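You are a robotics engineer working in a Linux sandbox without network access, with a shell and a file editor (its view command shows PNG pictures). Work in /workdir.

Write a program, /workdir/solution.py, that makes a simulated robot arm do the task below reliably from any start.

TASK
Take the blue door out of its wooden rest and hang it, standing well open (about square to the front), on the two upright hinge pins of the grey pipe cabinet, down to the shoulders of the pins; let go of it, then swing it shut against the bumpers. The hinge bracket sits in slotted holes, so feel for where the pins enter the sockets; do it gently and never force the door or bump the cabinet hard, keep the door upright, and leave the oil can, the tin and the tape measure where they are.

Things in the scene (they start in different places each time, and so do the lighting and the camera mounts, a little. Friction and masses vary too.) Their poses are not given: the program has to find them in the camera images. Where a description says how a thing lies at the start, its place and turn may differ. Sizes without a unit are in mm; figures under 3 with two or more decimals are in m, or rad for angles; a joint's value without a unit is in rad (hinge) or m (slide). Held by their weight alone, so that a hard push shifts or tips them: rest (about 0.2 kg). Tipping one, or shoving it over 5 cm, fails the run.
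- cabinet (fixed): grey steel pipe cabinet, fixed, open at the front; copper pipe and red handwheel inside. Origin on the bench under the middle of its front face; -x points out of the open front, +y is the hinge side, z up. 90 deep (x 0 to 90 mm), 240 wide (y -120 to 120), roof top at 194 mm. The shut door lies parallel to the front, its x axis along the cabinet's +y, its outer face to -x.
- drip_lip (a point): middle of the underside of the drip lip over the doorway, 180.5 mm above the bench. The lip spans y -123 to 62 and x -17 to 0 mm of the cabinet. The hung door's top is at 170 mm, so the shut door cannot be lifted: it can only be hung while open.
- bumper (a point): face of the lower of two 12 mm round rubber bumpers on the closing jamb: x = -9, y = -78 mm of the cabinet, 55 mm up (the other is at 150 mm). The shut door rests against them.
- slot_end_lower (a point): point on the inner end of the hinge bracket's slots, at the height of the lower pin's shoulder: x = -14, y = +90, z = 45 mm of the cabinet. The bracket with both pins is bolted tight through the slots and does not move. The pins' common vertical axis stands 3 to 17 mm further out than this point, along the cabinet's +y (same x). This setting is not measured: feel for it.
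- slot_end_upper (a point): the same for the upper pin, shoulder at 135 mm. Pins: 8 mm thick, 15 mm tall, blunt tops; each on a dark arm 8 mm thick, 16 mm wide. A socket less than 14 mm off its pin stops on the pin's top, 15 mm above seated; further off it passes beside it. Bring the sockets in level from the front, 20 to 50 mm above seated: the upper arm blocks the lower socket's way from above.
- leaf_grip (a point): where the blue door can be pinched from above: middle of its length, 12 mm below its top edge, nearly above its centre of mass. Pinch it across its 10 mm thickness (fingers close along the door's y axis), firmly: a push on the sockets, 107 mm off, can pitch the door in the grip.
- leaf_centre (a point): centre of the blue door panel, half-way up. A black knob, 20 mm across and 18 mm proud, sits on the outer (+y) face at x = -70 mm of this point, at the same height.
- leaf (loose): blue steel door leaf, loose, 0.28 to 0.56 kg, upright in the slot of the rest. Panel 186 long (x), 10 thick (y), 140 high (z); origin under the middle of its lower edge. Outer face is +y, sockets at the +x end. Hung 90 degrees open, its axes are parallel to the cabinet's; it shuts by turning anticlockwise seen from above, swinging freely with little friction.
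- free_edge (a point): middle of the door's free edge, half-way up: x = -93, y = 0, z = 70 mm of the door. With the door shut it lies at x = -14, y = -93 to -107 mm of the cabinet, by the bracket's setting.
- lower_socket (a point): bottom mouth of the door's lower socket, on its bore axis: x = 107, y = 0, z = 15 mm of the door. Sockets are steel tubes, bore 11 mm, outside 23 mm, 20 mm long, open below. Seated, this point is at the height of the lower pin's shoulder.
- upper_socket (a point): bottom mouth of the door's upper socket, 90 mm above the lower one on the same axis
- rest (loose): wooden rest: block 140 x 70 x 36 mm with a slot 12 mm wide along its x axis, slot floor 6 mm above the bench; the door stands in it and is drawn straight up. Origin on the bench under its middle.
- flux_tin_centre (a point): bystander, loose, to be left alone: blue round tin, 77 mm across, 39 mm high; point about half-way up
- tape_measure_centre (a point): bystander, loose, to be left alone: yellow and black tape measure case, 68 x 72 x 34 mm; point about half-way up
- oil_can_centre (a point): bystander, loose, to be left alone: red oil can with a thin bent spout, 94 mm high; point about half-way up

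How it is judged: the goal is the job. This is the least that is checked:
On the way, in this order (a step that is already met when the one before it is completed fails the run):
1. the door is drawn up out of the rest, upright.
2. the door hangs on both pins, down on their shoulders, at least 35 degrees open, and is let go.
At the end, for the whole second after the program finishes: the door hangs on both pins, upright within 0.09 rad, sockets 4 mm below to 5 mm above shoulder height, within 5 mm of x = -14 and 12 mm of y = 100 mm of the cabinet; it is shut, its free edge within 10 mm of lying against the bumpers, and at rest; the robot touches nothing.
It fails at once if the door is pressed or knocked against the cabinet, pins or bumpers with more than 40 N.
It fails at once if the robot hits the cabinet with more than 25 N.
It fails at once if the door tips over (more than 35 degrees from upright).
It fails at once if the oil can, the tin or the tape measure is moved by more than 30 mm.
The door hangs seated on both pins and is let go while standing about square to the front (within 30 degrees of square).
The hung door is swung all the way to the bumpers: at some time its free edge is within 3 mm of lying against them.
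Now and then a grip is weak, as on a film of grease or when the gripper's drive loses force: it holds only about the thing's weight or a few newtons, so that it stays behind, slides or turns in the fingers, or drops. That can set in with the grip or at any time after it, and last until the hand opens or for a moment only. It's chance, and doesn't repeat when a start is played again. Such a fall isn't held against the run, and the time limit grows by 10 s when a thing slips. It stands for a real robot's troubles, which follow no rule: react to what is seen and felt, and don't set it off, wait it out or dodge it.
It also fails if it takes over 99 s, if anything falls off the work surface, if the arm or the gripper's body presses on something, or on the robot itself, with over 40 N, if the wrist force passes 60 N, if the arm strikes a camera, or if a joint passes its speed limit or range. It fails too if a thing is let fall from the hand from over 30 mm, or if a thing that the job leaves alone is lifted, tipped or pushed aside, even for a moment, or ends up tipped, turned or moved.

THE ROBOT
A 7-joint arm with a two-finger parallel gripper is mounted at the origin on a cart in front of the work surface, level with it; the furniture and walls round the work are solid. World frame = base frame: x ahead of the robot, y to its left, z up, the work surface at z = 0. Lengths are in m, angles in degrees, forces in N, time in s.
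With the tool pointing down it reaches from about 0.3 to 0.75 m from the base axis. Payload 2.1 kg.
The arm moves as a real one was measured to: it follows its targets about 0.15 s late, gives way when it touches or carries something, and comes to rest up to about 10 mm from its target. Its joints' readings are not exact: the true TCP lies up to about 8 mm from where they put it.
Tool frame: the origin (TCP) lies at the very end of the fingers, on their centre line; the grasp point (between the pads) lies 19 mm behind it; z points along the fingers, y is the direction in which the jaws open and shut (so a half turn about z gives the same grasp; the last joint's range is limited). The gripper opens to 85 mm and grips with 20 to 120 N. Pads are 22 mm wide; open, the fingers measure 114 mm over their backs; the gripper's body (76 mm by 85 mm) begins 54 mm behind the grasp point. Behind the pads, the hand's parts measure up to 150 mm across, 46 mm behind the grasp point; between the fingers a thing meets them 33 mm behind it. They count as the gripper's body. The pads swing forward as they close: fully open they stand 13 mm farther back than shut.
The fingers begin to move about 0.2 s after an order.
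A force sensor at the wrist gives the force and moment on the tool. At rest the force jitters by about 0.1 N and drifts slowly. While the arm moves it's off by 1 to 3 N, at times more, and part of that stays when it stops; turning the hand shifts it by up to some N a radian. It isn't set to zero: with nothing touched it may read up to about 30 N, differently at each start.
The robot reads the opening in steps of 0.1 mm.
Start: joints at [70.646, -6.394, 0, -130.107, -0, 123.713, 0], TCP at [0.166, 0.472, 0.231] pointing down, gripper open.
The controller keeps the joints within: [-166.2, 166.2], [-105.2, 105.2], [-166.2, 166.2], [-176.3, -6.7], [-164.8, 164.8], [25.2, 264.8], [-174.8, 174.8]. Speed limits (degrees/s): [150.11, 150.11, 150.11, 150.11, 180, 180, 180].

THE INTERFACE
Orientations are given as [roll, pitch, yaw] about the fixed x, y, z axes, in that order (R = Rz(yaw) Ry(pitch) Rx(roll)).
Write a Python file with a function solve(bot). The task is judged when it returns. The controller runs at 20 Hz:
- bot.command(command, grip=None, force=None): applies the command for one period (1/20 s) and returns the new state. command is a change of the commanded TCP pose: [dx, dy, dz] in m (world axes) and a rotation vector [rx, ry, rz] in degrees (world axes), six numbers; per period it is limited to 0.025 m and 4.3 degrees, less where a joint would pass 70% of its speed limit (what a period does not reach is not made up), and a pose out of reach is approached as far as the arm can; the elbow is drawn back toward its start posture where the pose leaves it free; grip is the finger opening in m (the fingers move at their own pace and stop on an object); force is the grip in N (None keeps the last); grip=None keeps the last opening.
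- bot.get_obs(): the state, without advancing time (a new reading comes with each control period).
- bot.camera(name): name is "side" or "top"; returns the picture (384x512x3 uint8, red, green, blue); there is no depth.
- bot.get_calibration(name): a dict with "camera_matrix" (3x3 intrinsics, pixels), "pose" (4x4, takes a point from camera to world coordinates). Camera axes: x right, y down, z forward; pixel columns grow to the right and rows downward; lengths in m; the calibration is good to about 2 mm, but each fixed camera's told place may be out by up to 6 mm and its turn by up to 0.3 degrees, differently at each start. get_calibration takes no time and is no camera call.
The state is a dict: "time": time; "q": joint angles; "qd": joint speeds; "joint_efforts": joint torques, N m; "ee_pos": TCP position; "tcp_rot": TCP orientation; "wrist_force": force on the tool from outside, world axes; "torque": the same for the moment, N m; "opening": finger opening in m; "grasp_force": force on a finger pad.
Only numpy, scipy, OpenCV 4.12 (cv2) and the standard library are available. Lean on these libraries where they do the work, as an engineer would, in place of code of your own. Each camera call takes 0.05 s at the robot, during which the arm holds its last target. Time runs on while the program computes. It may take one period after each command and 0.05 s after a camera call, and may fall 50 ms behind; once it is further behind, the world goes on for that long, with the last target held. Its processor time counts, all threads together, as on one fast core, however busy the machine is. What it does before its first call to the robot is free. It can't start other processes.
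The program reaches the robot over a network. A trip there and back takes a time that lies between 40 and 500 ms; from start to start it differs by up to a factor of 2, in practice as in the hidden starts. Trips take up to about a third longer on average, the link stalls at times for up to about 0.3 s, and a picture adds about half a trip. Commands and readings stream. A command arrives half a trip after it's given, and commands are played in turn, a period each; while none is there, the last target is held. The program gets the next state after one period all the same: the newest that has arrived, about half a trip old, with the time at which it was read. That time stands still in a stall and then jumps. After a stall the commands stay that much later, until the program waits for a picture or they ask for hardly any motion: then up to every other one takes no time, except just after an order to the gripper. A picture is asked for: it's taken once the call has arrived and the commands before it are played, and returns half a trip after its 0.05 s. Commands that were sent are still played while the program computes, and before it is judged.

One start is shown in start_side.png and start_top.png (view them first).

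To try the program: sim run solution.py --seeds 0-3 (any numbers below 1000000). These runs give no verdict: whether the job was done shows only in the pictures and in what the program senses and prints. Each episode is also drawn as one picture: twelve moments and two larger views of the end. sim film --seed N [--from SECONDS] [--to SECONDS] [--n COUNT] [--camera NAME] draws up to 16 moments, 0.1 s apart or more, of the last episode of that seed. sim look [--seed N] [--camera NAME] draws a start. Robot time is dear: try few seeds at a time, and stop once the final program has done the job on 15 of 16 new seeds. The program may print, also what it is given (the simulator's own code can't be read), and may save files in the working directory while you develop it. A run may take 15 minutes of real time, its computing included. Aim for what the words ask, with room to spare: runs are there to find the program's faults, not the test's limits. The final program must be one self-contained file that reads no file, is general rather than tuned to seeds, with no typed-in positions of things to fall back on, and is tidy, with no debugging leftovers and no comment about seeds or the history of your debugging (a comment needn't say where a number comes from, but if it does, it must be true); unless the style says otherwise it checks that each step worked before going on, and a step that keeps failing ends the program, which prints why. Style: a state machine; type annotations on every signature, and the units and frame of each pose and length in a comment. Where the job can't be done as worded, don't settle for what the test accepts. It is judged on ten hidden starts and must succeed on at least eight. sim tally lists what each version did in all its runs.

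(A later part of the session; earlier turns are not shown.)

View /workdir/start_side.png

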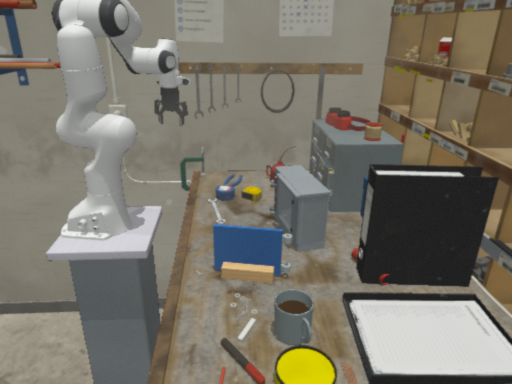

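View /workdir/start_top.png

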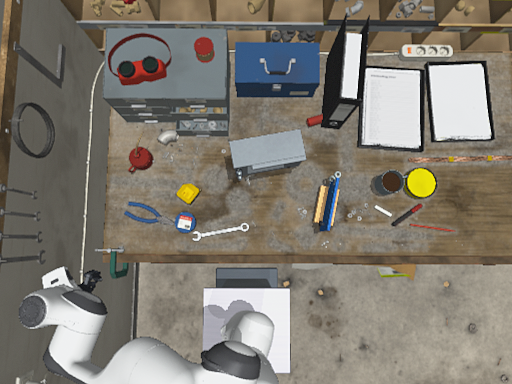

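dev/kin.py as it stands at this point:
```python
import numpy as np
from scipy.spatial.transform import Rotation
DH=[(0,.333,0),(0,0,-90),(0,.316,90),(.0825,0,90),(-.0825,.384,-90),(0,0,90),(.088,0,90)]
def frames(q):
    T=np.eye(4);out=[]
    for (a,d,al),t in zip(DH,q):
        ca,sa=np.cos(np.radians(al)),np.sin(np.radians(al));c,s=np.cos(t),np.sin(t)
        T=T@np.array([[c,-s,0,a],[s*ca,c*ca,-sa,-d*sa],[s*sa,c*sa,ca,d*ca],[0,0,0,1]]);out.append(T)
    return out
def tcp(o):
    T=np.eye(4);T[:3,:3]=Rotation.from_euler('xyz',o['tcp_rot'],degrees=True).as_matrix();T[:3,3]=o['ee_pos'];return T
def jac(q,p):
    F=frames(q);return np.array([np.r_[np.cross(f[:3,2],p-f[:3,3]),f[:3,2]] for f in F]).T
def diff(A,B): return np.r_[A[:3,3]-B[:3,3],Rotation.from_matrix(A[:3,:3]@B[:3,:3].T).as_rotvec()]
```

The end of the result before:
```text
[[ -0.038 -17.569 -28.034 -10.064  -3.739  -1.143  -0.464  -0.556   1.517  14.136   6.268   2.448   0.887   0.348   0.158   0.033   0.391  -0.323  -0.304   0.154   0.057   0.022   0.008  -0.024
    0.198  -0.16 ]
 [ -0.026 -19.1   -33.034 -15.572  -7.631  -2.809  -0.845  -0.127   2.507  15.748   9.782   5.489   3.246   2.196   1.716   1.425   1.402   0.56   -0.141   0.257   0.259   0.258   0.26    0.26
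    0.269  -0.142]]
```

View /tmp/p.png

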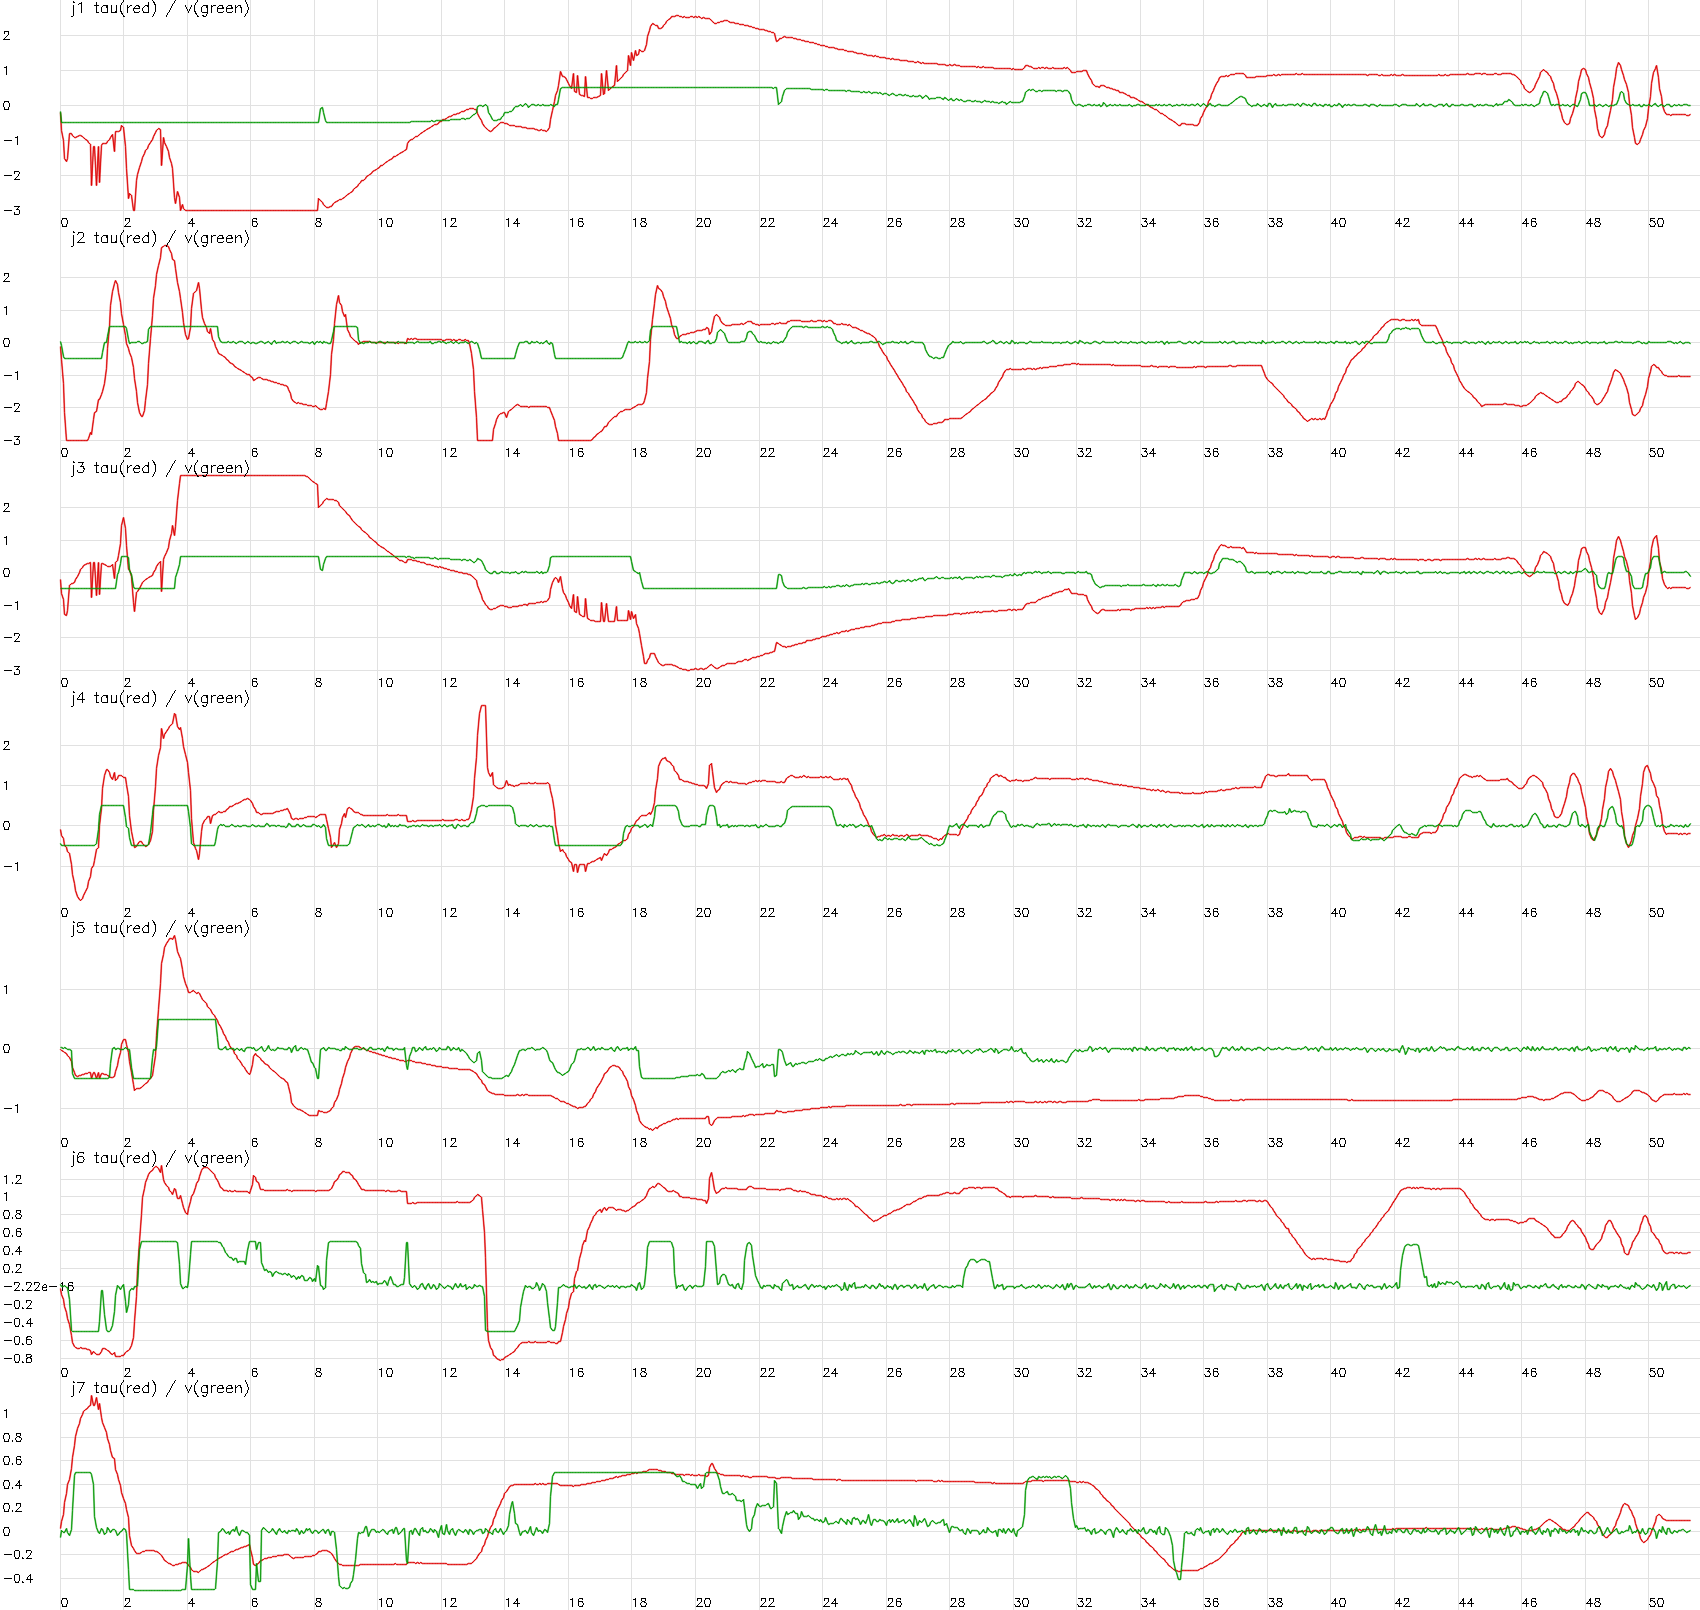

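```bash
cd /workdir; cat > solution.py <<'E'
"""Hang the blue door on the pipe cabinet's hinge pins and swing it shut.

Units: m, rad, N, s, unless a comment says otherwise.  A pose is a 4x4 matrix that takes
points from the thing's own frame to the world (robot base) frame, unless a comment says
otherwise.  The cabinet, door and tool frames are those of the task description.
"""
from __future__ import annotations

from collections import deque
from dataclasses import dataclass, replace
from enum import Enum, auto
from typing import Any, Callable

import cv2
import numpy as np
from numpy.typing import ArrayLike
from scipy.optimize import least_squares
from scipy.spatial.transform import Rotation

Array = np.ndarray

# Cabinet, in m, cabinet frame.
ROOF_Z = 0.194
ROOF_X = (-0.0015, 0.0915)  # outline of the overhanging roof as the cameras show it
ROOF_HALF_WIDTH = 0.122
PIN_X = -0.014
PIN_Y = (0.093, 0.107)  # range of the bracket's setting
PIN_TOP_Z = 0.150  # upper pin
PIN_HEIGHT = 0.015
SEATED_Z = 0.030  # lower edge of the hung door

# Door, in m, door frame.
DOOR_HALF = np.array([0.093, 0.005, 0.070])  # half sizes of the panel
DOOR_CENTRE = np.array([0.0, 0.0, 0.070])
HINGE_X = 0.107
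RING = np.array([HINGE_X, 0.0, 0.125])  # centre of the upper socket's top face
SOCKETS = np.array([HINGE_X, 0.0, 0.060])  # midway between the sockets' mouths
DOOR_REACH = 0.200  # hinge axis to free edge
GRIP_Z = 0.120  # where the pads' centres go
REST_FLOOR_Z = 0.006  # m, world: lower edge of the door in its rest

# Hand.
PAD_BEHIND_TCP = 0.019  # m, along the tool's z
GRIP_LEAN = np.radians(10)  # leaning back lets the top camera see the upper socket
PUSH_LEAN = np.radians(20)  # keeps the knuckles off the drip lip
GRIP_FORCE = 115.0  # N
STRADDLE_OPENING = 0.055  # m

# Motion.
PERIOD = 0.05  # s
TRAVEL_Z = 0.26  # m, world: TCP height that clears the cabinet and the door
HOVER = 0.024  # m above seated at which the sockets are brought in
STANDOFF = 0.045  # m in front of the pins at which the door is carried past the cabinet
FEEL_FORCE = 2.5  # N on the pins' tops
SHUT_FORCE = 4.0  # N on the shut door

# Arm: modified DH rows (a in m, d in m, alpha in rad) and the impedance controller's
# stiffness and joint friction, fitted to recorded motion.
DH = ((0, 0.333, 0), (0, 0, -np.pi / 2), (0, 0.316, np.pi / 2), (0.0825, 0, np.pi / 2),
      (-0.0825, 0.384, -np.pi / 2), (0, 0, np.pi / 2), (0.088, 0, np.pi / 2))
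FLANGE_BEHIND_TCP = 0.1734  # m, along the tool's z
FLANGE_STIFFNESS = np.diag([750.0] * 3 + [15.0] * 3)  # N/m, N m/rad
JOINT_STIFFNESS = np.diag([40.0, 30, 50, 25, 35, 25, 10])  # N m/rad
FRICTION = np.array([0.85, 1.35, 0.80, 0.70, 0.55, 0.80, 0.33])  # N m
FRICTION_OFFSET = np.array([-0.1, -0.85, -0.15, 0.47, -0.25, 0.2, 0.05])  # N m
REVERSAL = np.radians([0.03, 0.03, 0.03, 0.03, 0.08, 0.08, 0.08])  # joint travel that turns friction
LAG_PERIODS = 5  # from a command to the reading that shows it


class Failure(Exception):
    """The job cannot go on; the message says why."""


# ---------------------------------------------------------------------------- geometry

def pose(xyz: ArrayLike, yaw: float = 0.0, pitch: float = 0.0, roll: float = 0.0) -> Array:
    """Pose from a position (m) and fixed-axis angles (rad)."""
    out = np.eye(4)
    out[:3, :3] = Rotation.from_euler("xyz", [roll, pitch, yaw]).as_matrix()
    out[:3, 3] = xyz
    return out


def apply(frame: Array, points: ArrayLike) -> Array:
    """Take points (..., 3; m) from `frame` to its parent frame."""
    return np.asarray(points) @ frame[:3, :3].T + frame[:3, 3]


def displace(frame: Array, twist: Array) -> Array:
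    """Shift a pose and turn it about its origin: twist is (m, rad) in the parent's axes."""
    out = frame.copy()
    out[:3, :3] = cv2.Rodrigues(np.array(twist[3:], float))[0] @ frame[:3, :3]
    out[:3, 3] += twist[:3]
    return out


def twist_between(start: Array, end: Array) -> Array:
    """The twist (m, rad; parent's axes) that displaces `start` to `end`."""
    turn = Rotation.from_matrix(end[:3, :3] @ start[:3, :3].T).as_rotvec()
    return np.r_[end[:3, 3] - start[:3, 3], turn]


def raised(frame: Array, height: float) -> Array:
    """A world pose moved up by `height` (m)."""
    return pose([0, 0, height]) @ frame


def yaw_of(frame: Array) -> float:
    """Heading (rad) of a pose's x axis."""
    return float(np.arctan2(frame[1, 0], frame[0, 0]))


def tilt_of(frame: Array) -> float:
    """Angle (rad) of a pose's z axis from upright."""
    return float(np.arccos(min(frame[2, 2], 1.0)))


def door_on_hinge(hinge: Array, opening: float) -> Array:
    """World pose of the seated door, `opening` rad open.

    `hinge` is a world pose on the bench under the pins, with the cabinet's axes.
    """
    return hinge @ pose([0, 0, SEATED_Z], np.pi / 2 - opening) @ pose([-HINGE_X, 0, 0])


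# ---------------------------------------------------------------------------- vision

@dataclass
class View:
    """One picture with its calibration."""
    image: Array  # RGB, float32
    blue: Array  # 0 to 1: how surely a pixel is painted blue
    matrix: Array  # intrinsics, pixels
    pose: Array  # camera to world

    def project(self, points: Array) -> Array:
        """Pixels of world points (..., 3; m)."""
        rays = (points - self.pose[:3, 3]) @ self.pose[:3, :3] @ self.matrix.T
        return rays[..., :2] / rays[..., 2:]

    def rectify(self, image: Array, plane: Array, step: float, size: tuple[int, int]) -> Array:
        """Resample `image` on the xy plane of the world pose `plane`, `step` m per pixel."""
        seen = np.linalg.inv(self.pose) @ plane
        homography = self.matrix @ np.column_stack([seen[:3, :2] * step, seen[:3, 3]])
        return cv2.warpPerspective(image, homography, size,
                                   flags=cv2.INTER_CUBIC | cv2.WARP_INVERSE_MAP)

    def blue_share(self, points: Array) -> Array:
        """Mean blueness of each row of world points (rows, n, 3; m)."""
        return sample(self.blue, self.project(points)).mean(axis=1)


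@dataclass
class EdgeMatch:
    """Points on a model's edges and the picture's edges found across them."""
    points: Array  # m, model frame
    pixels: Array
    normals: Array  # unit vectors across the edges, in the picture

    def misfit(self, view: View, frame: Array) -> Array:
        """Outlier-proof distances (pixels) with the model at the world pose `frame`."""
        gaps = ((view.project(apply(frame, self.points)) - self.pixels) * self.normals).sum(axis=1)
        return 0.4 * np.arcsinh(gaps / 0.4)


def take_view(bot: Any, name: str, camera_pose: Array | None = None) -> View:
    """Take a picture; `camera_pose` (camera to world) replaces the told one."""
    image = bot.camera(name).astype(np.float32)
    told = bot.get_calibration(name)
    red, _, blue = cv2.split(image)
    blueness = np.clip(((blue - red) / (blue + red + 20) - 0.04) / 0.16, 0, 1)
    return View(image, blueness, np.asarray(told["camera_matrix"]),
                np.asarray(told["pose"]) if camera_pose is None else camera_pose)


def sample(image: Array, pixels: Array, method: int = cv2.INTER_LINEAR) -> Array:
    """Interpolate an image at pixels (rows, n, 2)."""
    return cv2.remap(image, pixels.astype(np.float32), None, method)


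def edge_samples(start: ArrayLike, end: ArrayLike, count: int) -> Array:
    """Pairs of points (count, 2, 3; m) that give places and directions along an edge."""
    start, along = np.asarray(start, float), np.subtract(end, start)
    points = start + along * np.linspace(0.08, 0.92, count)[:, None]
    return np.stack([points, points + 0.01 * along], axis=1)


def cabinet_edges(camera: str) -> Array:
    """Edge samples (m, cabinet frame) that show well in the named camera."""
    (front, back), y, z = ROOF_X, ROOF_HALF_WIDTH, ROOF_Z
    edges = [edge_samples([back, -y, z], [back, y, z], 30),
             edge_samples([front, y, z], [back, y, z], 18),
             edge_samples([front, -y, z], [back, -y, z], 18)]
    if camera == "top":
        edges += [edge_samples([front, 0.066, z], [front, y, z], 15),
                  edge_samples([-0.0145, -y, 0.186], [-0.0145, 0.06, 0.186], 20)]
    else:
        edges += [edge_samples([0.09, -0.12, 0.0], [0.09, -0.12, 0.18], 25)]
    return np.vstack(edges)


def door_edges(view: View, door: Array) -> Array:
    """Edge samples (m, door frame) on the panel's outline as the view sees it."""
    eye = apply(np.linalg.inv(door), view.pose[:3, 3]) - DOOR_CENTRE
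    edges = []
    for along, across in ((0, 2), (2, 0)):
        for face in (-1, 1):
            for rim in (-1, 1):
                if (face * eye[1] > DOOR_HALF[1]) != (rim * eye[across] > DOOR_HALF[across]):
                    signs = np.zeros((2, 3))
                    signs[:, 1], signs[:, across], signs[:, along] = face, rim, (-1, 1)
                    edges.append(edge_samples(*(DOOR_CENTRE + signs * DOOR_HALF), 36))
    return np.vstack(edges)


def hidden_by_cabinet(view: View, cabinet: Array, points: Array) -> Array:
    """Which world points (n, 3; m) the cabinet or its lip may hide from the view."""
    inverse = np.linalg.inv(cabinet)
    start = apply(inverse, points)
    ray = apply(inverse, view.pose[:3, 3]) - start
    box = np.array([[-0.022, -0.128, 0.0], [0.096, 0.065, 0.200]])  # m, cabinet frame
    crossings = (box[:, None] - start) / ray
    enter, leave = crossings.min(axis=0).max(axis=1), crossings.max(axis=0).min(axis=1)
    return (enter < leave) & (leave > 0)


def match_edges(view: View, frame: Array, edges: Array, reach: float, is_door: bool) -> EdgeMatch:
    """Look `reach` pixels either side of a model's edges for the picture's edges."""
    pairs = view.project(apply(frame, edges))
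    pixels, tangents = pairs[:, 0], pairs[:, 1] - pairs[:, 0]
    normals = tangents[:, ::-1] * [1, -1] / np.linalg.norm(tangents, axis=1, keepdims=True)
    outward = pixels - view.project(apply(frame, DOOR_CENTRE))
    normals *= np.where((outward * normals).sum(axis=1) < 0, -1, 1)[:, None]

    offsets = np.arange(-reach - 1, reach + 1.01, 0.25)
    profile = sample(view.image, pixels[:, None] + normals[:, None] * offsets[:, None],
                     cv2.INTER_CUBIC)
    change, offsets = profile[:, 4:] - profile[:, :-4], offsets[2:-2]
    strength = change[..., 0] - change[..., 2] if is_door else np.linalg.norm(change, axis=2)
    best = strength[:, 2:-2].argmax(axis=1) + 2
    peak = strength[np.arange(len(best)), best]
    weight = np.maximum(strength - peak[:, None] / 2, 1e-6)
    weight *= np.abs(offsets - offsets[best, None]) < 1.3
    found = pixels + normals * (weight @ offsets / weight.sum(axis=1))[:, None]

    inside, outside = sample(view.blue, np.stack([found - 2 * normals, found + 2 * normals]))
    if is_door:
        good = (peak > 10) & (inside > 0.6) & (outside < 0.7)
    else:
        good = (peak > 6) & (np.maximum(inside, outside) < 0.7)
    return EdgeMatch(edges[good, 0], found[good], normals[good])


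def search_cabinet(top: View) -> Array:
    """Rough world pose of the cabinet: the plain rectangle of its roof's size."""
    image = cv2.GaussianBlur(top.image, (0, 0), 0.6)
    step, size = 0.003, 260  # m per pixel, pixels: covers what the arm reaches ahead
    best_score, best = -np.inf, np.eye(4)
    for yaw in np.radians(np.arange(-45, 46, 2.0)):
        plane = pose([0.55, 0, ROOF_Z], yaw) @ pose([-size * step / 2, -size * step / 2, 0])
        roof = top.rectify(image, plane, step, (size, size))
        across_x, across_y = (
            np.minimum(np.linalg.norm(cv2.Sobel(roof, -1, dx, 1 - dx, ksize=1), axis=2), 30)
            for dx in (1, 0))
        long_side, short_side = cv2.blur(across_x, (1, 80)), cv2.blur(across_y, (30, 1))
        score = (np.roll(long_side, -15, 1) + np.roll(long_side, 20, 1)
                 + np.roll(short_side, 41, 0) + np.roll(short_side, -41, 0)
                 - 3 * cv2.blur(across_x + across_y, (22, 72)))
        _, peak, _, (column, row) = cv2.minMaxLoc(score)
        if peak > best_score:
            best_score, best = peak, plane @ pose([column * step - 0.046, row * step, -ROOF_Z])
    if best_score < 60:
        raise Failure("the cabinet is not to be seen")
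    return best


# Points (m, door frame) just inside and just outside the panel's outline.
FACE_POINTS = np.array([[x, 0, z] for x in np.linspace(-0.085, 0.085, 7)
                        for z in (0.05, 0.09, 0.13)])
RIM_POINTS = np.array([[x, 0, 0.152] for x in np.linspace(-0.085, 0.085, 7)]
                      + [[x, 0, z] for x in (-0.104, 0.104) for z in (0.05, 0.07, 0.09, 0.13)])
TOP_POINTS = np.array([[x, 0, 0.136] for x in np.linspace(-0.085, 0.085, 7)])
BESIDE_POINTS = np.array([[x, y, 0.14] for x in np.linspace(-0.085, 0.085, 7)
                          for y in (-0.014, 0.045)] + [[-0.115, 0, 0.14], RING])


def search_standing_door(top: View, side: View) -> Array:
    """Rough world pose of the door where it stands upright, in its rest or on the bench."""
    x, y = np.meshgrid(np.arange(0.2, 0.8, 0.005), np.arange(-0.5, 0.5, 0.005))
    grid = np.stack([x, y, np.full_like(x, REST_FLOOR_Z)], axis=-1)
    near_blue = cv2.dilate(top.blue, np.ones((5, 5), np.uint8))
    places = grid[(sample(side.blue, side.project(grid + [0, 0, 0.09])) > 0.5)
                  & (sample(near_blue, top.project(grid + [0, 0, 0.14])) > 0.5)][:, None]
    best_score, best = -np.inf, np.eye(4)
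    for yaw in np.radians(np.arange(-60, 61, 3.0)) if len(places) else ():
        turn = pose([0, 0, 0], yaw)
        score = (side.blue_share(places + apply(turn, FACE_POINTS))
                 - side.blue_share(places + apply(turn, RIM_POINTS))
                 + top.blue_share(places + apply(turn, TOP_POINTS))
                 - top.blue_share(places + apply(turn, BESIDE_POINTS)))
        if score.max() > best_score:
            best_score, best = score.max(), pose(places[score.argmax(), 0], yaw)
    if best_score < 1.35:
        raise Failure("the door is not to be seen standing upright")
    return best


def fit_scene(top: View, side: View) -> tuple[Array, Array, View, View]:
    """World poses of the cabinet and the standing door, and the views made to agree on them."""
    rough_cabinet, rough_door = search_cabinet(top), search_standing_door(top, side)
    camera_spread = np.tile([0.0035] * 3 + [0.003] * 3, 2)  # m, rad

    def unpack(x: Array) -> tuple[Array, Array, View, View]:
        return (displace(rough_cabinet, np.r_[x[0:2], 0, 0, 0, x[2]]),
                displace(rough_door, np.r_[x[3:5], 0, 0, 0, x[5]]),
                replace(top, pose=displace(top.pose, x[6:12])),
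                replace(side, pose=displace(side.pose, x[12:18])))

    def misfit(x: Array, matches: list[tuple[EdgeMatch, EdgeMatch]]) -> Array:
        cabinet, door, *views = unpack(x)
        gaps = [np.r_[on_cabinet.misfit(view, cabinet), on_door.misfit(view, door)]
                for view, (on_cabinet, on_door) in zip(views, matches)]
        return np.r_[np.concatenate(gaps) / 2, x[6:] / camera_spread]

    x = np.zeros(18)
    for reach in (5, 3, 2, 1.5):
        cabinet, door, *views = unpack(x)
        matches = []
        for name, view, cabinet_reach in zip(("top", "side"), views, (min(reach, 2), reach)):
            outline = door_edges(view, door)
            matches.append((match_edges(view, cabinet, cabinet_edges(name), cabinet_reach, False),
                            match_edges(view, door, outline[outline[:, 0, 2] > 0.04], reach, True)))
        x = least_squares(misfit, x, x_scale=0.003, max_nfev=8, args=(matches,)).x
    return unpack(x)


def find_hinge(top: View, cabinet: Array) -> Array:
    """World pose of the hinge (see door_on_hinge), from the upper pin's bright top."""
    step, margin = 0.00025, 64  # m per pixel, pixels
    span = round((PIN_Y[1] - PIN_Y[0]) / step)
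    plane = cabinet @ pose([PIN_X - margin * step, PIN_Y[0] - margin * step, PIN_TOP_Z])
    patch = top.rectify(top.image.mean(axis=2), plane, step, (2 * margin + 1, 2 * margin + span + 1))
    spot = cv2.GaussianBlur(patch, (0, 0), 8) - cv2.GaussianBlur(patch, (0, 0), 16)
    along_slot = spot[margin:margin + span + 1, margin - 6:margin + 7].max(axis=1)
    return cabinet @ pose([PIN_X, PIN_Y[0] + along_slot.argmax() * step, 0])


def choose_opening(top: View, hinge: Array) -> float:
    """The opening (rad) nearest to square at which the hung door clears the bystanders.

    The tin and the tape measure are higher than the hung door's lower edge.
    """
    step, size = 0.002, 230  # m per pixel, pixels
    plane = hinge @ pose([-size * step / 2, -size * step / 2, 0.037])
    patch = np.clip(top.rectify(top.image, plane, step, (size, size)), 0, 255).astype(np.uint8)
    hue, saturation, value = cv2.split(cv2.cvtColor(patch, cv2.COLOR_RGB2HSV))
    blue = (hue > 95) & (hue < 125) & (saturation > 90)
    yellow_or_red = (((hue > 22) & (hue < 35)) | (hue < 5) | (hue > 172)) & (saturation > 170)
    painted = ((blue | yellow_or_red) & (value > 50)).astype(np.uint8)
    rows, columns = np.nonzero(cv2.morphologyEx(painted, cv2.MORPH_OPEN, np.ones((3, 3), np.uint8)))
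    x, y = (columns - size / 2) * step, (rows - size / 2) * step  # m, hinge frame
    radius, bearing = np.hypot(x, y), np.arctan2(-x, -y)
    near = (radius > 0.04) & (radius < DOOR_REACH + 0.012) & (bearing > np.radians(55))
    for gap in (0.015, 0.008, 0.002):  # m, from the door's face
        limits = bearing[near] - np.arcsin((DOOR_HALF[1] + gap) / radius[near])
        opening = float(limits.min(initial=np.pi / 2))
        if opening > np.radians(63):
            return opening
    raise Failure("a thing that must stay where it is stands in the door's way")


def find_ring(top: View, door: Array, reach: float) -> Array | None:
    """World position (m) of the upper socket's top face within `reach` m of where `door` has it."""
    step, half = 0.0004, 38  # m per pixel, pixels
    margin = half + round(reach / step)
    plane = door @ pose(RING - [margin * step, margin * step, 0])
    patch = top.rectify(top.image.min(axis=2), plane, step, (2 * margin + 1, 2 * margin + 1))
    radius = np.hypot(*np.mgrid[-half:half + 1, -half:half + 1]) * step
    ring = cv2.GaussianBlur(((radius > 0.0055) & (radius < 0.0115)).astype(np.float32), (0, 0), 4)
    scores = cv2.matchTemplate(patch, ring, cv2.TM_CCOEFF_NORMED,
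                               mask=(radius < 0.014).astype(np.float32))
    _, score, _, (column, row) = cv2.minMaxLoc(np.nan_to_num(scores, posinf=0, neginf=0))
    return apply(plane, [(column + half) * step, (row + half) * step, 0]) if score > 0.6 else None


def slid(door: Array, slip: ArrayLike) -> Array:
    """World pose of the door after it slides (x, z in m) and pitches (rad) about the grip."""
    x, z, pitch = slip
    return door @ pose([x, 0, GRIP_Z + z], pitch=pitch) @ pose([0, 0, -GRIP_Z])


def fit_in_plane(side: View, cabinet: Array, door: Array, reaches: tuple[float, ...]) -> Array | None:
    """World pose of the held door, refined within its own plane on the panel's outline."""
    for reach in reaches:
        outline = door_edges(side, door)
        behind_fingers = (np.abs(outline[:, 0, 0]) < 0.03) & (outline[:, 0, 2] > GRIP_Z)
        hidden = hidden_by_cabinet(side, cabinet, apply(door, outline[:, 0]))
        match = match_edges(side, door, outline[~(behind_fingers | hidden)], reach, True)
        if len(match.points) < 30:
            return None
        door = slid(door, least_squares(lambda slip: match.misfit(side, slid(door, slip)),
                                        np.zeros(3), x_scale=0.003, max_nfev=8).x)
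    return door


def find_held_door(top: View, side: View, cabinet: Array, expected: Array) -> Array | None:
    """World pose of the door between the fingers, or None if it is not there.

    The fingers fix the door's plane.  The side view shows where in that plane it is, and
    the top view places the upper socket to a fraction of a pixel.
    """
    rim = np.vstack([RIM_POINTS, RIM_POINTS[:7] * [1, 0, 0] - [0, 0, 0.012]])
    face = np.vstack([FACE_POINTS, FACE_POINTS[::3] * [1, 0, 0] + [0, 0, 0.01]])
    slides = np.array([[x, 0, z] for x in np.arange(-0.024, 0.025, 0.006)
                       for z in np.arange(-0.06, 0.031, 0.006)])
    shifts = (slides @ expected[:3, :3].T)[:, None]
    best_score, best = -np.inf, expected
    for pitch in np.radians(np.arange(-30, 31, 3.0)):
        turned = slid(expected, [0, 0, pitch])
        score = (side.blue_share(shifts + apply(turned, face))
                 - side.blue_share(shifts + apply(turned, rim))
                 - 0.5 * np.linalg.norm(slides, axis=1) - 0.1 * abs(pitch))
        if score.max() > best_score:
            best_score, best = score.max(), pose(shifts[score.argmax(), 0]) @ turned
    door = fit_in_plane(side, cabinet, best, (3, 2)) if best_score > 0.55 else None
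    ring = None if door is None else find_ring(top, door, 0.016)
    if ring is None:
        return door
    door = fit_in_plane(side, cabinet, pose(ring - apply(door, RING)) @ door, (2, 1.5))
    ring = None if door is None else find_ring(top, door, 0.006)
    return door if ring is None else pose(ring - apply(door, RING)) @ door


def find_opening(top: View, side: View, cabinet: Array, hinge: Array) -> float | None:
    """How far open (rad) the door hangs on the hinge, or None if it does not hang there."""
    openings = np.radians(np.arange(-1, 125, 0.5))
    doors = [door_on_hinge(hinge, opening) for opening in openings]
    face = np.array([[x, DOOR_HALF[1], z] for x in np.linspace(-0.085, 0.085, 9)
                     for z in np.linspace(0.01, 0.135, 6)])
    points = np.array([apply(door, face) for door in doors])
    score = top.blue_share(points) + side.blue_share(points)
    return float(openings[score > score.max() - 0.03].mean()) if score.max() > 0.8 else None


# ---------------------------------------------------------------------------- arm

def jacobian(joints: Array, point: Array) -> Array:
    """Joint speeds to the twist (world axes) of the hand's point now at `point` (m, world)."""
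    frame, columns = np.eye(4), []
    for (a, d, alpha), angle in zip(DH, joints):
        ca, sa, c, s = np.cos(alpha), np.sin(alpha), np.cos(angle), np.sin(angle)
        frame = frame @ np.array([[c, -s, 0, a], [s * ca, c * ca, -sa, -d * sa],
                                  [s * sa, c * sa, ca, d * ca], [0, 0, 0, 1]])
        columns.append(frame[:3, 2:])
    axes, origins = np.moveaxis(np.array(columns), 2, 0)
    return np.hstack([np.cross(axes, point - origins), axes]).T


class Arm:
    """Makes the soft arm follow TCP poses by adding its friction and load to the commands."""

    def __init__(self, bot: Any) -> None:
        self.bot = bot
        self.state = bot.get_obs()
        self.goal = self.tcp  # world pose the TCP should have
        self.sent = self.tcp  # world pose last commanded
        self.past_goals = deque([self.goal] * LAG_PERIODS, maxlen=LAG_PERIODS)
        self.readings = deque([np.array(self.state["wrist_force"])], maxlen=6)
        self.zero = self.readings[0]  # N, world: reading with nothing touched
        self.sliding = np.zeros(7)  # -1 to 1: share of each joint's friction being overcome
        self.trim = np.zeros(6)  # m, rad, world axes: integrated pose error
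        self.load = 0.0  # N, weight carried
        self.opening = float(self.state["opening"])  # m, as ordered

    @property
    def tcp(self) -> Array:
        """World pose of the TCP by the joints' readings."""
        return pose(self.state["ee_pos"], *np.radians(self.state["tcp_rot"])[::-1])

    @property
    def force(self) -> Array:
        """Force on the hand (N, world axes) since the last tare."""
        return np.mean(list(self.readings)[-2:], axis=0) - self.zero

    def tare(self) -> Array:
        """Zero the force reading; returns what it read (N, world axes)."""
        before, self.zero = self.zero, np.mean(self.readings, axis=0)
        return self.zero - before

    def step(self, goal: Array, trim: bool = False, support: Array | None = None) -> None:
        """Follow `goal` (world pose) for one period.

        `trim` integrates the pose error.  `support` is a point (m, world) at which the hand
        or its load may rest on something: the arm then gives way straight upward only.
        """
        tcp, joints = self.tcp, np.radians(self.state["q"])
        at_tcp = jacobian(joints, tcp[:3, 3])
        at_flange = jacobian(joints, apply(tcp, [0, 0, -FLANGE_BEHIND_TCP]))
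        compliance = np.linalg.inv(at_flange.T @ FLANGE_STIFFNESS @ at_flange + JOINT_STIFFNESS)
        inverse = np.linalg.pinv(at_tcp)

        error = twist_between(tcp, self.past_goals[0]) if trim else np.zeros(6)
        give = np.zeros(6)
        if support is not None:
            error[2] = 0
            upward = jacobian(joints, support)[2]
            deflection = compliance @ upward * np.clip(self.force[2], 0, 8)
            give = at_tcp @ deflection - np.r_[0, 0, upward @ deflection, 0, 0, 0]
        limit = np.array([0.006] * 3 + [0.02] * 3)  # m, rad
        self.trim = np.clip(self.trim + 0.06 * error, -limit, limit) if trim else 0.97 * self.trim

        # The controller swings the elbow until joint 3 is back at zero, which slides joints too.
        elbow_offset = joints[2] - np.clip(joints[2], -0.025, 0.025)
        elbow_drift = -0.04 * elbow_offset * (np.eye(7) - inverse @ at_tcp)[2]
        travel = inverse @ (twist_between(self.goal, goal) + 0.12 * error) + elbow_drift
        self.sliding = np.clip(self.sliding + np.clip(travel / REVERSAL, -0.7, 0.7), -1, 1)
        torque = FRICTION * self.sliding + FRICTION_OFFSET + at_tcp[2] * self.load

        target = displace(goal, at_tcp @ compliance @ torque + self.trim - give)
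        change = twist_between(self.sent, target)
        change /= max(1, np.linalg.norm(change[:3]) / 0.02, np.linalg.norm(change[3:]) / 0.06)
        self.state = self.bot.command(np.r_[change[:3], np.degrees(change[3:])],
                                      grip=self.opening, force=GRIP_FORCE)
        self.sent, self.goal = displace(self.sent, change), goal
        self.past_goals.append(goal)
        self.readings.append(np.array(self.state["wrist_force"]))

    def wait(self, duration: float) -> None:
        """Hold the goal for `duration` s."""
        for _ in range(round(duration / PERIOD)):
            self.step(self.goal)

    def move(self, goal: Array, speed: float, force_limit: float = 12.0) -> bool:
        """Go straight to `goal` (world pose) at a mean `speed` (m/s).

        Returns False, stopped where it is, if it meets more than `force_limit` N.
        """
        start, whole = self.goal, twist_between(self.goal, goal)
        duration = max(np.linalg.norm(whole[:3]) / speed, np.linalg.norm(whole[3:]) / 0.7) + 0.3
        for share in np.linspace(0, 1, round(duration / PERIOD) + 1)[1:]:
            self.step(displace(start, whole * share ** 2 * (3 - 2 * share)))
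            if np.linalg.norm(self.force) > force_limit:
                self.goal = self.tcp
                self.wait(0.3)
                return False
        return True

    def go(self, goal: Array, speed: float) -> None:
        """Move to `goal` (world pose) at `speed` (m/s) where nothing should be in the way."""
        if not self.move(goal, speed, force_limit=18.0):
            raise Failure("the arm ran into something")

    def settle(self, tolerance: float, timeout: float) -> None:
        """Trim until the TCP is within `tolerance` m of its goal or `timeout` s have passed."""
        self.wait(LAG_PERIODS * PERIOD)
        calm = 0
        for _ in range(round(timeout / PERIOD)):
            self.step(self.goal, trim=True)
            error = twist_between(self.tcp, self.goal) * [1, 1, 1, 0.1, 0.1, 0.1]
            calm = calm + 1 if np.linalg.norm(error) < tolerance else 0
            if calm >= 4:
                return

    def set_fingers(self, opening: float) -> None:
        """Order a finger opening (m) and wait until the fingers have stopped."""
        self.opening = opening
        self.wait(0.45)
        seen: deque[tuple[float, float]] = deque(maxlen=4)
        for _ in range(40):
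            self.step(self.goal)
            seen.append((self.state["time"], self.state["opening"]))
            times, openings = zip(*seen)
            if len(set(times)) == 4 and np.ptp(openings) < 0.0003:
                return


# ---------------------------------------------------------------------------- the job

class State(Enum):
    SURVEY = auto()
    GRASP = auto()
    LIFT = auto()
    CARRY = auto()
    ALIGN = auto()
    FEEL = auto()
    SEAT = auto()
    RELEASE = auto()
    SHUT = auto()
    INSPECT = auto()
    BACK_OUT = auto()
    REGRIP = auto()
    FIND_DOOR = auto()
    DONE = auto()


class DoorHanger:
    """The state machine: each state's method does a step, checks it and names the next state."""

    MAX_VISITS = 5

    def __init__(self, bot: Any) -> None:
        self.bot = bot
        self.arm = Arm(bot)
        self.cameras: dict[str, Array] = {}  # refined poses, camera to world
        self.cabinet = np.eye(4)  # world pose
        self.hinge = np.eye(4)  # world pose, see door_on_hinge
        self.standing = np.eye(4)  # world pose of the door where it waits to be picked up
        self.in_hand = np.eye(4)  # pose of the door in the tool frame
        self.opening = np.pi / 2  # rad, of the door on its hinge

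    def run(self) -> None:
        steps: dict[State, Callable[[], State]] = {
            State.SURVEY: self.survey, State.GRASP: self.grasp, State.LIFT: self.lift,
            State.CARRY: self.carry, State.ALIGN: self.align, State.FEEL: self.feel,
            State.SEAT: self.seat, State.RELEASE: self.release, State.SHUT: self.shut,
            State.INSPECT: self.inspect, State.BACK_OUT: self.back_out,
            State.REGRIP: self.regrip, State.FIND_DOOR: self.find_door}
        visits = dict.fromkeys(steps, 0)
        state = State.SURVEY
        while state is not State.DONE:
            visits[state] += 1
            if visits[state] > self.MAX_VISITS:
                raise Failure(f"{state.name} keeps failing")
            self.report(state.name)
            state = steps[state]()
        self.report("the door is hung and shut")

    # Helpers

    def report(self, text: str) -> None:
        print(f"{self.arm.state['time']:5.1f} s  {text}")

    def look(self) -> tuple[View, View]:
        """The top and side views."""
        return (take_view(self.bot, "top", self.cameras.get("top")),
                take_view(self.bot, "side", self.cameras.get("side")))

    @property
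    def door(self) -> Array:
        """World pose of the held door by the joints' readings."""
        return self.arm.tcp @ self.in_hand

    @property
    def seated(self) -> Array:
        """World pose the door should have on the pins."""
        return door_on_hinge(self.hinge, self.opening)

    def holding(self, door: Array) -> Array:
        """World pose of the TCP that puts the held door at the world pose `door`."""
        return door @ np.linalg.inv(self.in_hand)

    def before_pins(self, distance: float) -> Array:
        """World pose of the door at hover height, `distance` m in front of the pins."""
        return pose(-distance * self.cabinet[:3, 0]) @ raised(self.seated, HOVER)

    def grip_pose(self, door: Array) -> Array:
        """World pose of the TCP for pinching the door, moved off centre to clear the cabinet."""
        knuckles = np.array([[x, y, 0] for x in (-0.03, 0.012) for y in (-0.068, 0.068)])  # m, door frame
        for back in np.arange(0, 0.041, 0.005):
            x, y, _ = apply(np.linalg.inv(self.cabinet) @ door, knuckles - [back, 0, 0]).T
            if np.all((x < -0.03) | (np.abs(y) > 0.136)):
                break
        return (door @ pose([-back, 0, GRIP_Z], pitch=-GRIP_LEAN, roll=np.pi)
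                @ pose([0, 0, PAD_BEHIND_TCP]))

    def pinched(self) -> bool:
        """Whether the fingers are shut on the panel with their full force."""
        state = self.arm.state
        return 0.005 < state["opening"] < 0.014 and state["grasp_force"] > 0.5 * GRIP_FORCE

    def sight_door(self, tolerance: float) -> State | None:
        """Measure the door in the hand; returns the state that recovers if it has slipped.

        `tolerance` (m) is how far it may be from where it is expected.
        """
        expected = self.door
        seen = find_held_door(*self.look(), self.cabinet, expected)
        if seen is None or self.arm.state["opening"] < 0.005:
            self.report("the door is not in the hand")
            return State.FIND_DOOR
        change = twist_between(pose([0, 0, GRIP_Z]), np.linalg.inv(expected) @ seen @ pose([0, 0, GRIP_Z]))
        self.report(f"DBG change {np.round(change[:3]*1e3,1)} pitch {np.degrees(change[4]):.2f} ring {np.round((apply(np.linalg.inv(self.hinge),apply(seen,RING))-[0,0,.155])*1e3,1)} tilt {np.degrees(tilt_of(seen)):.2f}")
        slipped = np.hypot(change[0], change[2]) > tolerance or abs(change[4]) > np.radians(1.5)
        if not slipped:  # the joints tell the pitch better than the camera does
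            seen = pose(apply(seen, RING) - apply(expected, RING)) @ expected
        self.in_hand = np.linalg.inv(self.arm.tcp) @ seen
        if slipped or not self.pinched():
            self.report("the door has slipped in the fingers, or the grip is weak")
            return State.REGRIP
        return None

    def lower(self, height: float, force: float, speed: float) -> float:
        """Next goal height (m) when coming down at up to `speed` m/s to press with `force` N."""
        return height - speed * PERIOD * float(np.clip(1 - self.arm.force[2] / force, -1, 1))

    def press_down(self, door: Array, support: Array, force: float, speed: float, depth: float) -> bool:
        """Lower the door from the world pose `door` until it bears `force` N on something.

        `support` (m, door frame) is where it should land, within `depth` m at `speed` m/s.
        """
        height, bearing = 0.0, 0
        for _ in range(round((depth / speed + 2.5) / PERIOD)):
            height = max(self.lower(height, force, speed), -depth)
            self.arm.step(self.holding(raised(door, height)), support=apply(self.door, support))
            bearing = bearing + 1 if self.arm.force[2] > 0.75 * force else 0
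            if bearing >= 5:
                return True
        return False

    def let_go(self, opening: float) -> None:
        """Open the fingers to `opening` m without the arm springing away."""
        self.arm.goal, self.arm.load = self.arm.tcp, 0.0
        self.arm.sliding[:], self.arm.trim[:] = 0, 0
        self.arm.set_fingers(opening)
        self.arm.tare()

    # States

    def survey(self) -> State:
        self.cabinet, self.standing, top, side = fit_scene(*self.look())
        self.cameras = {"top": top.pose, "side": side.pose}
        self.hinge = find_hinge(top, self.cabinet)
        self.opening = choose_opening(top, self.hinge)
        self.report(f"the door will be hung {np.degrees(self.opening):.0f} degrees open")
        # Swing round the base: the straight way passes too close to it.
        self.arm.opening = STRADDLE_OPENING
        start, end = self.arm.goal, self.grip_pose(self.standing)
        end[2, 3] = TRAVEL_Z
        whole = twist_between(start, end)
        ends = np.array([start[:2, 3], end[:2, 3]])
        radii, bearings = np.hypot(*ends.T), np.arctan2(ends[:, 1], ends[:, 0])
        for share in np.linspace(0, 1, round((abs(np.diff(bearings)[0]) / 0.7 + 0.5) / PERIOD)):
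            share = share ** 2 * (3 - 2 * share)
            radius, bearing = (np.interp(share, (0, 1), values) for values in (radii, bearings))
            goal = displace(start, whole * share)
            goal[:2, 3] = radius * np.cos(bearing), radius * np.sin(bearing)
            self.arm.step(goal)
        return State.GRASP

    def grasp(self) -> State:
        arm, grip = self.arm, self.grip_pose(self.standing)
        arm.go(raised(grip, 0.05), 0.15)
        arm.settle(0.002, 1.0)
        arm.tare()
        if not arm.move(grip, 0.05, force_limit=5.0):
            self.report("the fingers met something on the way down")
            return State.FIND_DOOR
        arm.settle(0.0012, 1.5)
        return self.pinch(grip)

    def pinch(self, grip: Array) -> State:
        """Shut the fingers, which are at the world pose `grip`, on the standing door."""
        arm = self.arm
        for _ in range(2):
            arm.tare()
            arm.set_fingers(0.0)
            if self.pinched():
                # The pads turn the door into their own plane; it keeps its height and pitch.
                nominal = np.linalg.inv(grip) @ self.standing
                x, _, z, _, pitch, _ = twist_between(self.standing, np.eye(4)) * 0
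                offset = np.linalg.inv(arm.tcp @ nominal) @ self.standing
                pitch = Rotation.from_matrix(offset[:3, :3]).as_rotvec()[1]
                self.in_hand = nominal @ pose(offset[:3, 3] * [1, 0, 1], pitch=pitch)
                return State.LIFT
            self.report("the grip is not firm")
            arm.set_fingers(0.03)
        return State.FIND_DOOR

    def lift(self) -> State:
        arm = self.arm
        arm.goal = arm.tcp
        arm.load = 4.0
        arm.go(raised(arm.goal, SEATED_Z + HOVER + 0.006 - self.standing[2, 3]), 0.05)
        arm.wait(0.5)
        arm.load = -arm.tare()[2]
        self.report(f"DBG weight {arm.load:.2f}")
        if arm.load < 1.5:
            self.report("the door stayed behind")
            return State.FIND_DOOR
        return self.sight_door(0.008) or State.CARRY

    def carry(self) -> State:
        arm = self.arm
        # Draw back until the sockets are clear of the cabinet's front, then go along it.
        ahead = apply(np.linalg.inv(self.hinge) @ self.door, RING)[0] + STANDOFF
        if ahead > 0.005:
            arm.go(pose(-ahead * self.cabinet[:3, 0]) @ arm.goal, 0.12)
        arm.go(self.holding(self.before_pins(STANDOFF)), 0.15)
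        arm.settle(0.002, 1.0)
        arm.tare()
        return self.sight_door(0.008) or State.ALIGN

    def align(self) -> State:
        arm = self.arm
        arm.go(self.holding(self.before_pins(0.022)), 0.05)
        if not arm.move(self.holding(self.before_pins(0.002)), 0.025, force_limit=6.0):
            self.report("the sockets met something on the way in")
            return State.BACK_OUT
        arm.settle(0.001, 1.0)
        if self.sight_door(0.004):
            return State.BACK_OUT
        arm.move(self.holding(self.before_pins(0.0)), 0.02)
        arm.settle(0.0005, 2.0)
        arm.tare()
        return State.FEEL

    def feel(self) -> State:
        """Come down on the pins and slide over their tops in a spiral until they enter."""
        arm, seated = self.arm, self.seated
        height, angle = HOVER, 0.0  # m above seated, rad along the spiral
        pitch, speed = 0.0018 / (2 * np.pi), 0.006  # m per rad, m/s
        tops: list[float] = []
        for _ in range(round(18 / PERIOD)):
            above = apply(np.linalg.inv(seated) @ self.door, SOCKETS)[2] - SOCKETS[2]
            if arm.force[2] > FEEL_FORCE / 2:
                tops.append(above)
            if above < PIN_HEIGHT - 0.006:
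                self.report(f"DBG entered angle {angle:.1f} {np.round(apply(np.linalg.inv(self.hinge) @ self.door, SOCKETS)*1e3,1)} tops {np.round(np.array(tops[::5])*1e3,1)}")
                return State.SEAT
            if len(tops) > 6 and above > np.median(tops) - 0.002:
                angle += min(speed * PERIOD / (pitch * angle + 1e-9), 0.3)
            height = max(self.lower(height, FEEL_FORCE, 0.007), -0.005)
            offset = pitch * angle * np.array([np.cos(angle), np.sin(angle), 0])
            arm.step(self.holding(pose(offset + [0, 0, height]) @ seated), trim=True,
                     support=apply(self.door, SOCKETS))
            if np.linalg.norm(arm.force) > 15:
                break
        self.report("the pins did not enter")
        return State.BACK_OUT

    def seat(self) -> State:
        arm = self.arm
        start = self.door
        start[2, 3] = (arm.goal @ self.in_hand)[2, 3]
        bearing = self.press_down(start, SOCKETS, arm.load + 1.0, 0.012, 0.03)
        seen = find_held_door(*self.look(), self.cabinet, self.door)
        if seen is not None:
            off = apply(np.linalg.inv(self.seated) @ seen, RING) - RING
            self.report(f"DBG seat {bearing} off {np.round(off*1e3,1)} tilt {np.degrees(tilt_of(seen)):.2f} arm {np.round((apply(np.linalg.inv(self.seated) @ self.door, RING) - RING)*1e3,1)} F {arm.force.round(1)}")
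            if np.hypot(*off[:2]) < 0.006 and abs(off[2]) < 0.005 and tilt_of(seen) < np.radians(3.5):
                return State.RELEASE
        self.report("the door is not down on the shoulders")
        return State.BACK_OUT

    def release(self) -> State:
        arm = self.arm
        self.let_go(STRADDLE_OPENING)
        arm.go(raised(arm.goal, 0.075), 0.08)
        top, side = self.look()
        opening = find_opening(top, side, self.cabinet, self.hinge)
        ring = find_ring(top, self.seated, 0.008)
        self.report(f"DBG opening {np.degrees(opening or 9):.1f} ring {None if ring is None else np.round(apply(np.linalg.inv(self.hinge), ring)*1e3,1)}")
        if opening is None:
            raise Failure("the door did not stay on the pins")
        self.opening = opening
        return State.SHUT

    def pusher(self, opening: float, gap: float = 0.0) -> Array:
        """World pose of the TCP with the shut fingers `gap` m off the door's outer face."""
        touch = [-0.035, DOOR_HALF[1] + 0.0105 + gap, 0.110]  # m, door frame: above and inside the knob
        return door_on_hinge(self.hinge, opening) @ pose(touch, -np.pi / 2, -PUSH_LEAN, np.pi)

    def shut(self) -> State:
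        arm = self.arm
        arm.opening = 0.0
        start = self.pusher(self.opening, gap=0.03)
        arm.go(raised(start, 0.075), 0.12)
        arm.wait(0.3)
        arm.tare()
        if not arm.move(start, 0.08, force_limit=6.0):
            arm.go(raised(arm.goal, 0.075), 0.08)
            return State.INSPECT
        arm.go(self.pusher(self.opening), 0.04)
        opening, rate, pressed = self.opening, 0.0, 0  # rad, rad/s
        while opening > np.radians(-12) and pressed < 5:
            resistance = arm.force @ door_on_hinge(self.hinge, opening)[:3, 1]
            if resistance > 15:
                break
            landing = opening < np.radians(8)
            pressed = pressed + 1 if landing and resistance > SHUT_FORCE else 0
            rate = min(rate + 0.4 * PERIOD, float(np.clip(0.9 * opening, 0.07, 0.35)))
            opening -= rate * PERIOD * (pressed == 0)
            arm.step(self.pusher(opening))
        reached = apply(np.linalg.inv(self.hinge), arm.tcp[:3, 3])
        self.report(f"DBG shut pressed {pressed} cmd {np.degrees(opening):.1f} tcp {np.round(reached*1e3,1)} F {arm.force.round(1)}")
        # Ease off slowly, so that the rubber does not throw the door back.
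        arm.go(self.pusher(opening, gap=0.018), 0.015)
        arm.go(raised(self.pusher(opening, gap=0.06), 0.075), 0.1)
        return State.INSPECT

    def inspect(self) -> State:
        self.arm.wait(0.3)
        opening = find_opening(*self.look(), self.cabinet, self.hinge)
        self.report(f"DBG final opening {np.degrees(opening or 9):.1f}")
        return State.DONE

    def back_out(self) -> State:
        raise Failure("back out")

    def regrip(self) -> State:
        raise Failure("regrip")

    def find_door(self) -> State:
        raise Failure("find door")


def solve(bot: Any) -> None:
    try:
        DoorHanger(bot).run()
    except Failure as failure:
        print(f"stopped: {failure}")
E
cat > dev/wrap.txt <<'E'


import pickle as _pk, hashlib as _hl, traceback as _tb
class _Rec:
    def __init__(s,b): s.b=b;s.log=[];s.pics=[];s.job=None;s.marks=[]
    def __getattr__(s,n): return getattr(s.b,n)
    def command(s,c,grip=None,force=None):
        o=s.b.command(c,grip=grip,force=force);a=s.job.arm
        s.log.append(dict(o=o,goal=a.goal,sent=a.sent,zero=a.zero,sl=a.sliding.copy(),trim=a.trim.copy(),ih=s.job.in_hand));return o
    def camera(s,n):
        im=s.b.camera(n);s.pics.append((n,im,len(s.log),s.job.door));return im
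def solve(bot):
    r=_Rec(bot);j=r.job=DoorHanger(r);rep=j.report
    def report(t): r.marks.append((len(r.log),t));rep(t)
    j.report=report
    try: j.run()
    except Failure as f: print('stopped:',f)
    except Exception: print(_tb.format_exc())
    h=_hl.md5(r.pics[0][1].tobytes()).hexdigest()[:6];print('HASH',h)
    _pk.dump(dict(log=r.log,pics=r.pics,marks=r.marks,cab=j.cabinet,hinge=j.hinge,cams=j.cameras,cal={n:bot.get_calibration(n) for n in('top','side')},standing=j.standing),open('data/run_%s.pkl'%h,'wb'))
E
cat > dev/go.sh <<'E'
cd /workdir; cat solution.py dev/wrap.txt $2 > dev/logged.py; sim run dev/logged.py --seeds $1 > /tmp/o.txt 2>&1
awk '/^seed.*:/{s=$2; sub(":","",s)} /HASH/{print "mv data/run_"$2".pkl data/r"s".pkl"}' /tmp/o.txt | sh; grep -v -e HASH -e 'printed:' /tmp/o.txt; cat /tmp/o.txt >> dev/all.txt
E
cat > dev/show.py <<'E'
import sys,pickle;sys.path[:0]=['dev','.']
from plot import *;from solution import *;import kin
d=pickle.load(open(f'data/r{sys.argv[1]}.pkl','rb'));L=d['log']
def idx(n,last=False):
    try: return int(float(n)*20)
    except: return [i for i,t in d['marks'] if t==n][0]
a=idx(sys.argv[2]);b=idx(sys.argv[3]) if len(sys.argv)>3 else len(L);L=L[a:b];t=np.arange(a,a+len(L))*.05
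Hi=np.linalg.inv(d['hinge'])
P=np.array([apply(Hi@kin.tcp(l['o'])@l['ih'],SOCKETS) for l in L])*1e3-[0,0,90];G=np.array([apply(Hi@l['goal']@l['ih'],SOCKETS) for l in L])*1e3-[0,0,90]
R=np.degrees([twist_between(l['goal'],kin.tcp(l['o']))[3:] for l in L]);c=float(sys.argv[4]) if len(sys.argv)>4 else 1e9
plot([('x goal/meas',np.c_[G[:,0],P[:,0]].clip(-c,c)),('y',np.c_[G[:,1],P[:,1]].clip(-c,c)),('z',np.c_[G[:,2],P[:,2]]),('rot err',R.clip(-2,2)),('F',[l['o']['wrist_force']-l['zero'] for l in L]),('torque',[l['o']['torque'] for l in L]),('sliding 2,4,6,1 | grip/100',[np.r_[l['sl'][[1,3,5,0]],l['o']['grasp_force']/100] for l in L])],t,H=200,marks=[(i*.05,s) for i,s in d['marks'] if s.isupper() and a<=i<b])
E
time sh dev/go.sh 3
```

```text
seed 3: ran (43.35 s, 0.69 s of it while the program computed)
  peaks (forces smoothed over 0.04 s; joint_speed as a share of its limit): {'wrist_N': 6.71, 'joint_speed': 0.39}
      0.0 s  SURVEY
      0.0 s  the door will be hung 90 degrees open
      4.0 s  GRASP
      8.2 s  LIFT
     10.2 s  DBG weight 4.02
     10.2 s  DBG change [0.6 2.8 0.4] pitch -0.59 ring [-101.5 -411.7   32.2] tilt 0.73
     10.2 s  CARRY
     14.0 s  DBG change [-1.7 -2.8 -1.1] pitch -0.20 ring [-47.1  -3.1  23.1] tilt 0.09
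     14.0 s  ALIGN
     16.8 s  DBG change [ 0.5  0.8 -1.2] pitch -0.28 ring [-1.3  1.1 23.2] tilt 0.30
     18.1 s  FEEL
     20.6 s  DBG entered angle 0.0 [ 0.1 -0.1 99. ] tops []
     20.6 s  SEAT
     22.6 s  DBG seat True off [-0.2 -1.1  1.6] tilt 1.16 arm [ 0.7 -0.3 -0.2] F [0.2 0.  4.1]
     22.6 s  RELEASE
     25.1 s  DBG opening 84.5 ring [ -2.4   0.8 155. ]
     25.1 s  SHUT
     38.5 s  DBG shut pressed 5 cmd -5.5 tcp [ -11.1 -144.2  140.2] F [-6.  -0.3  2.8]
     41.1 s  INSPECT
     41.5 s  DBG final opening -0.5
     41.5 s  the door is hung and shut
seed 3 drawn, picture: /workdir/pics/film_18_3.png
1 run

real	0m45.359s
user	0m0.047s
sys	0m0.007s
```

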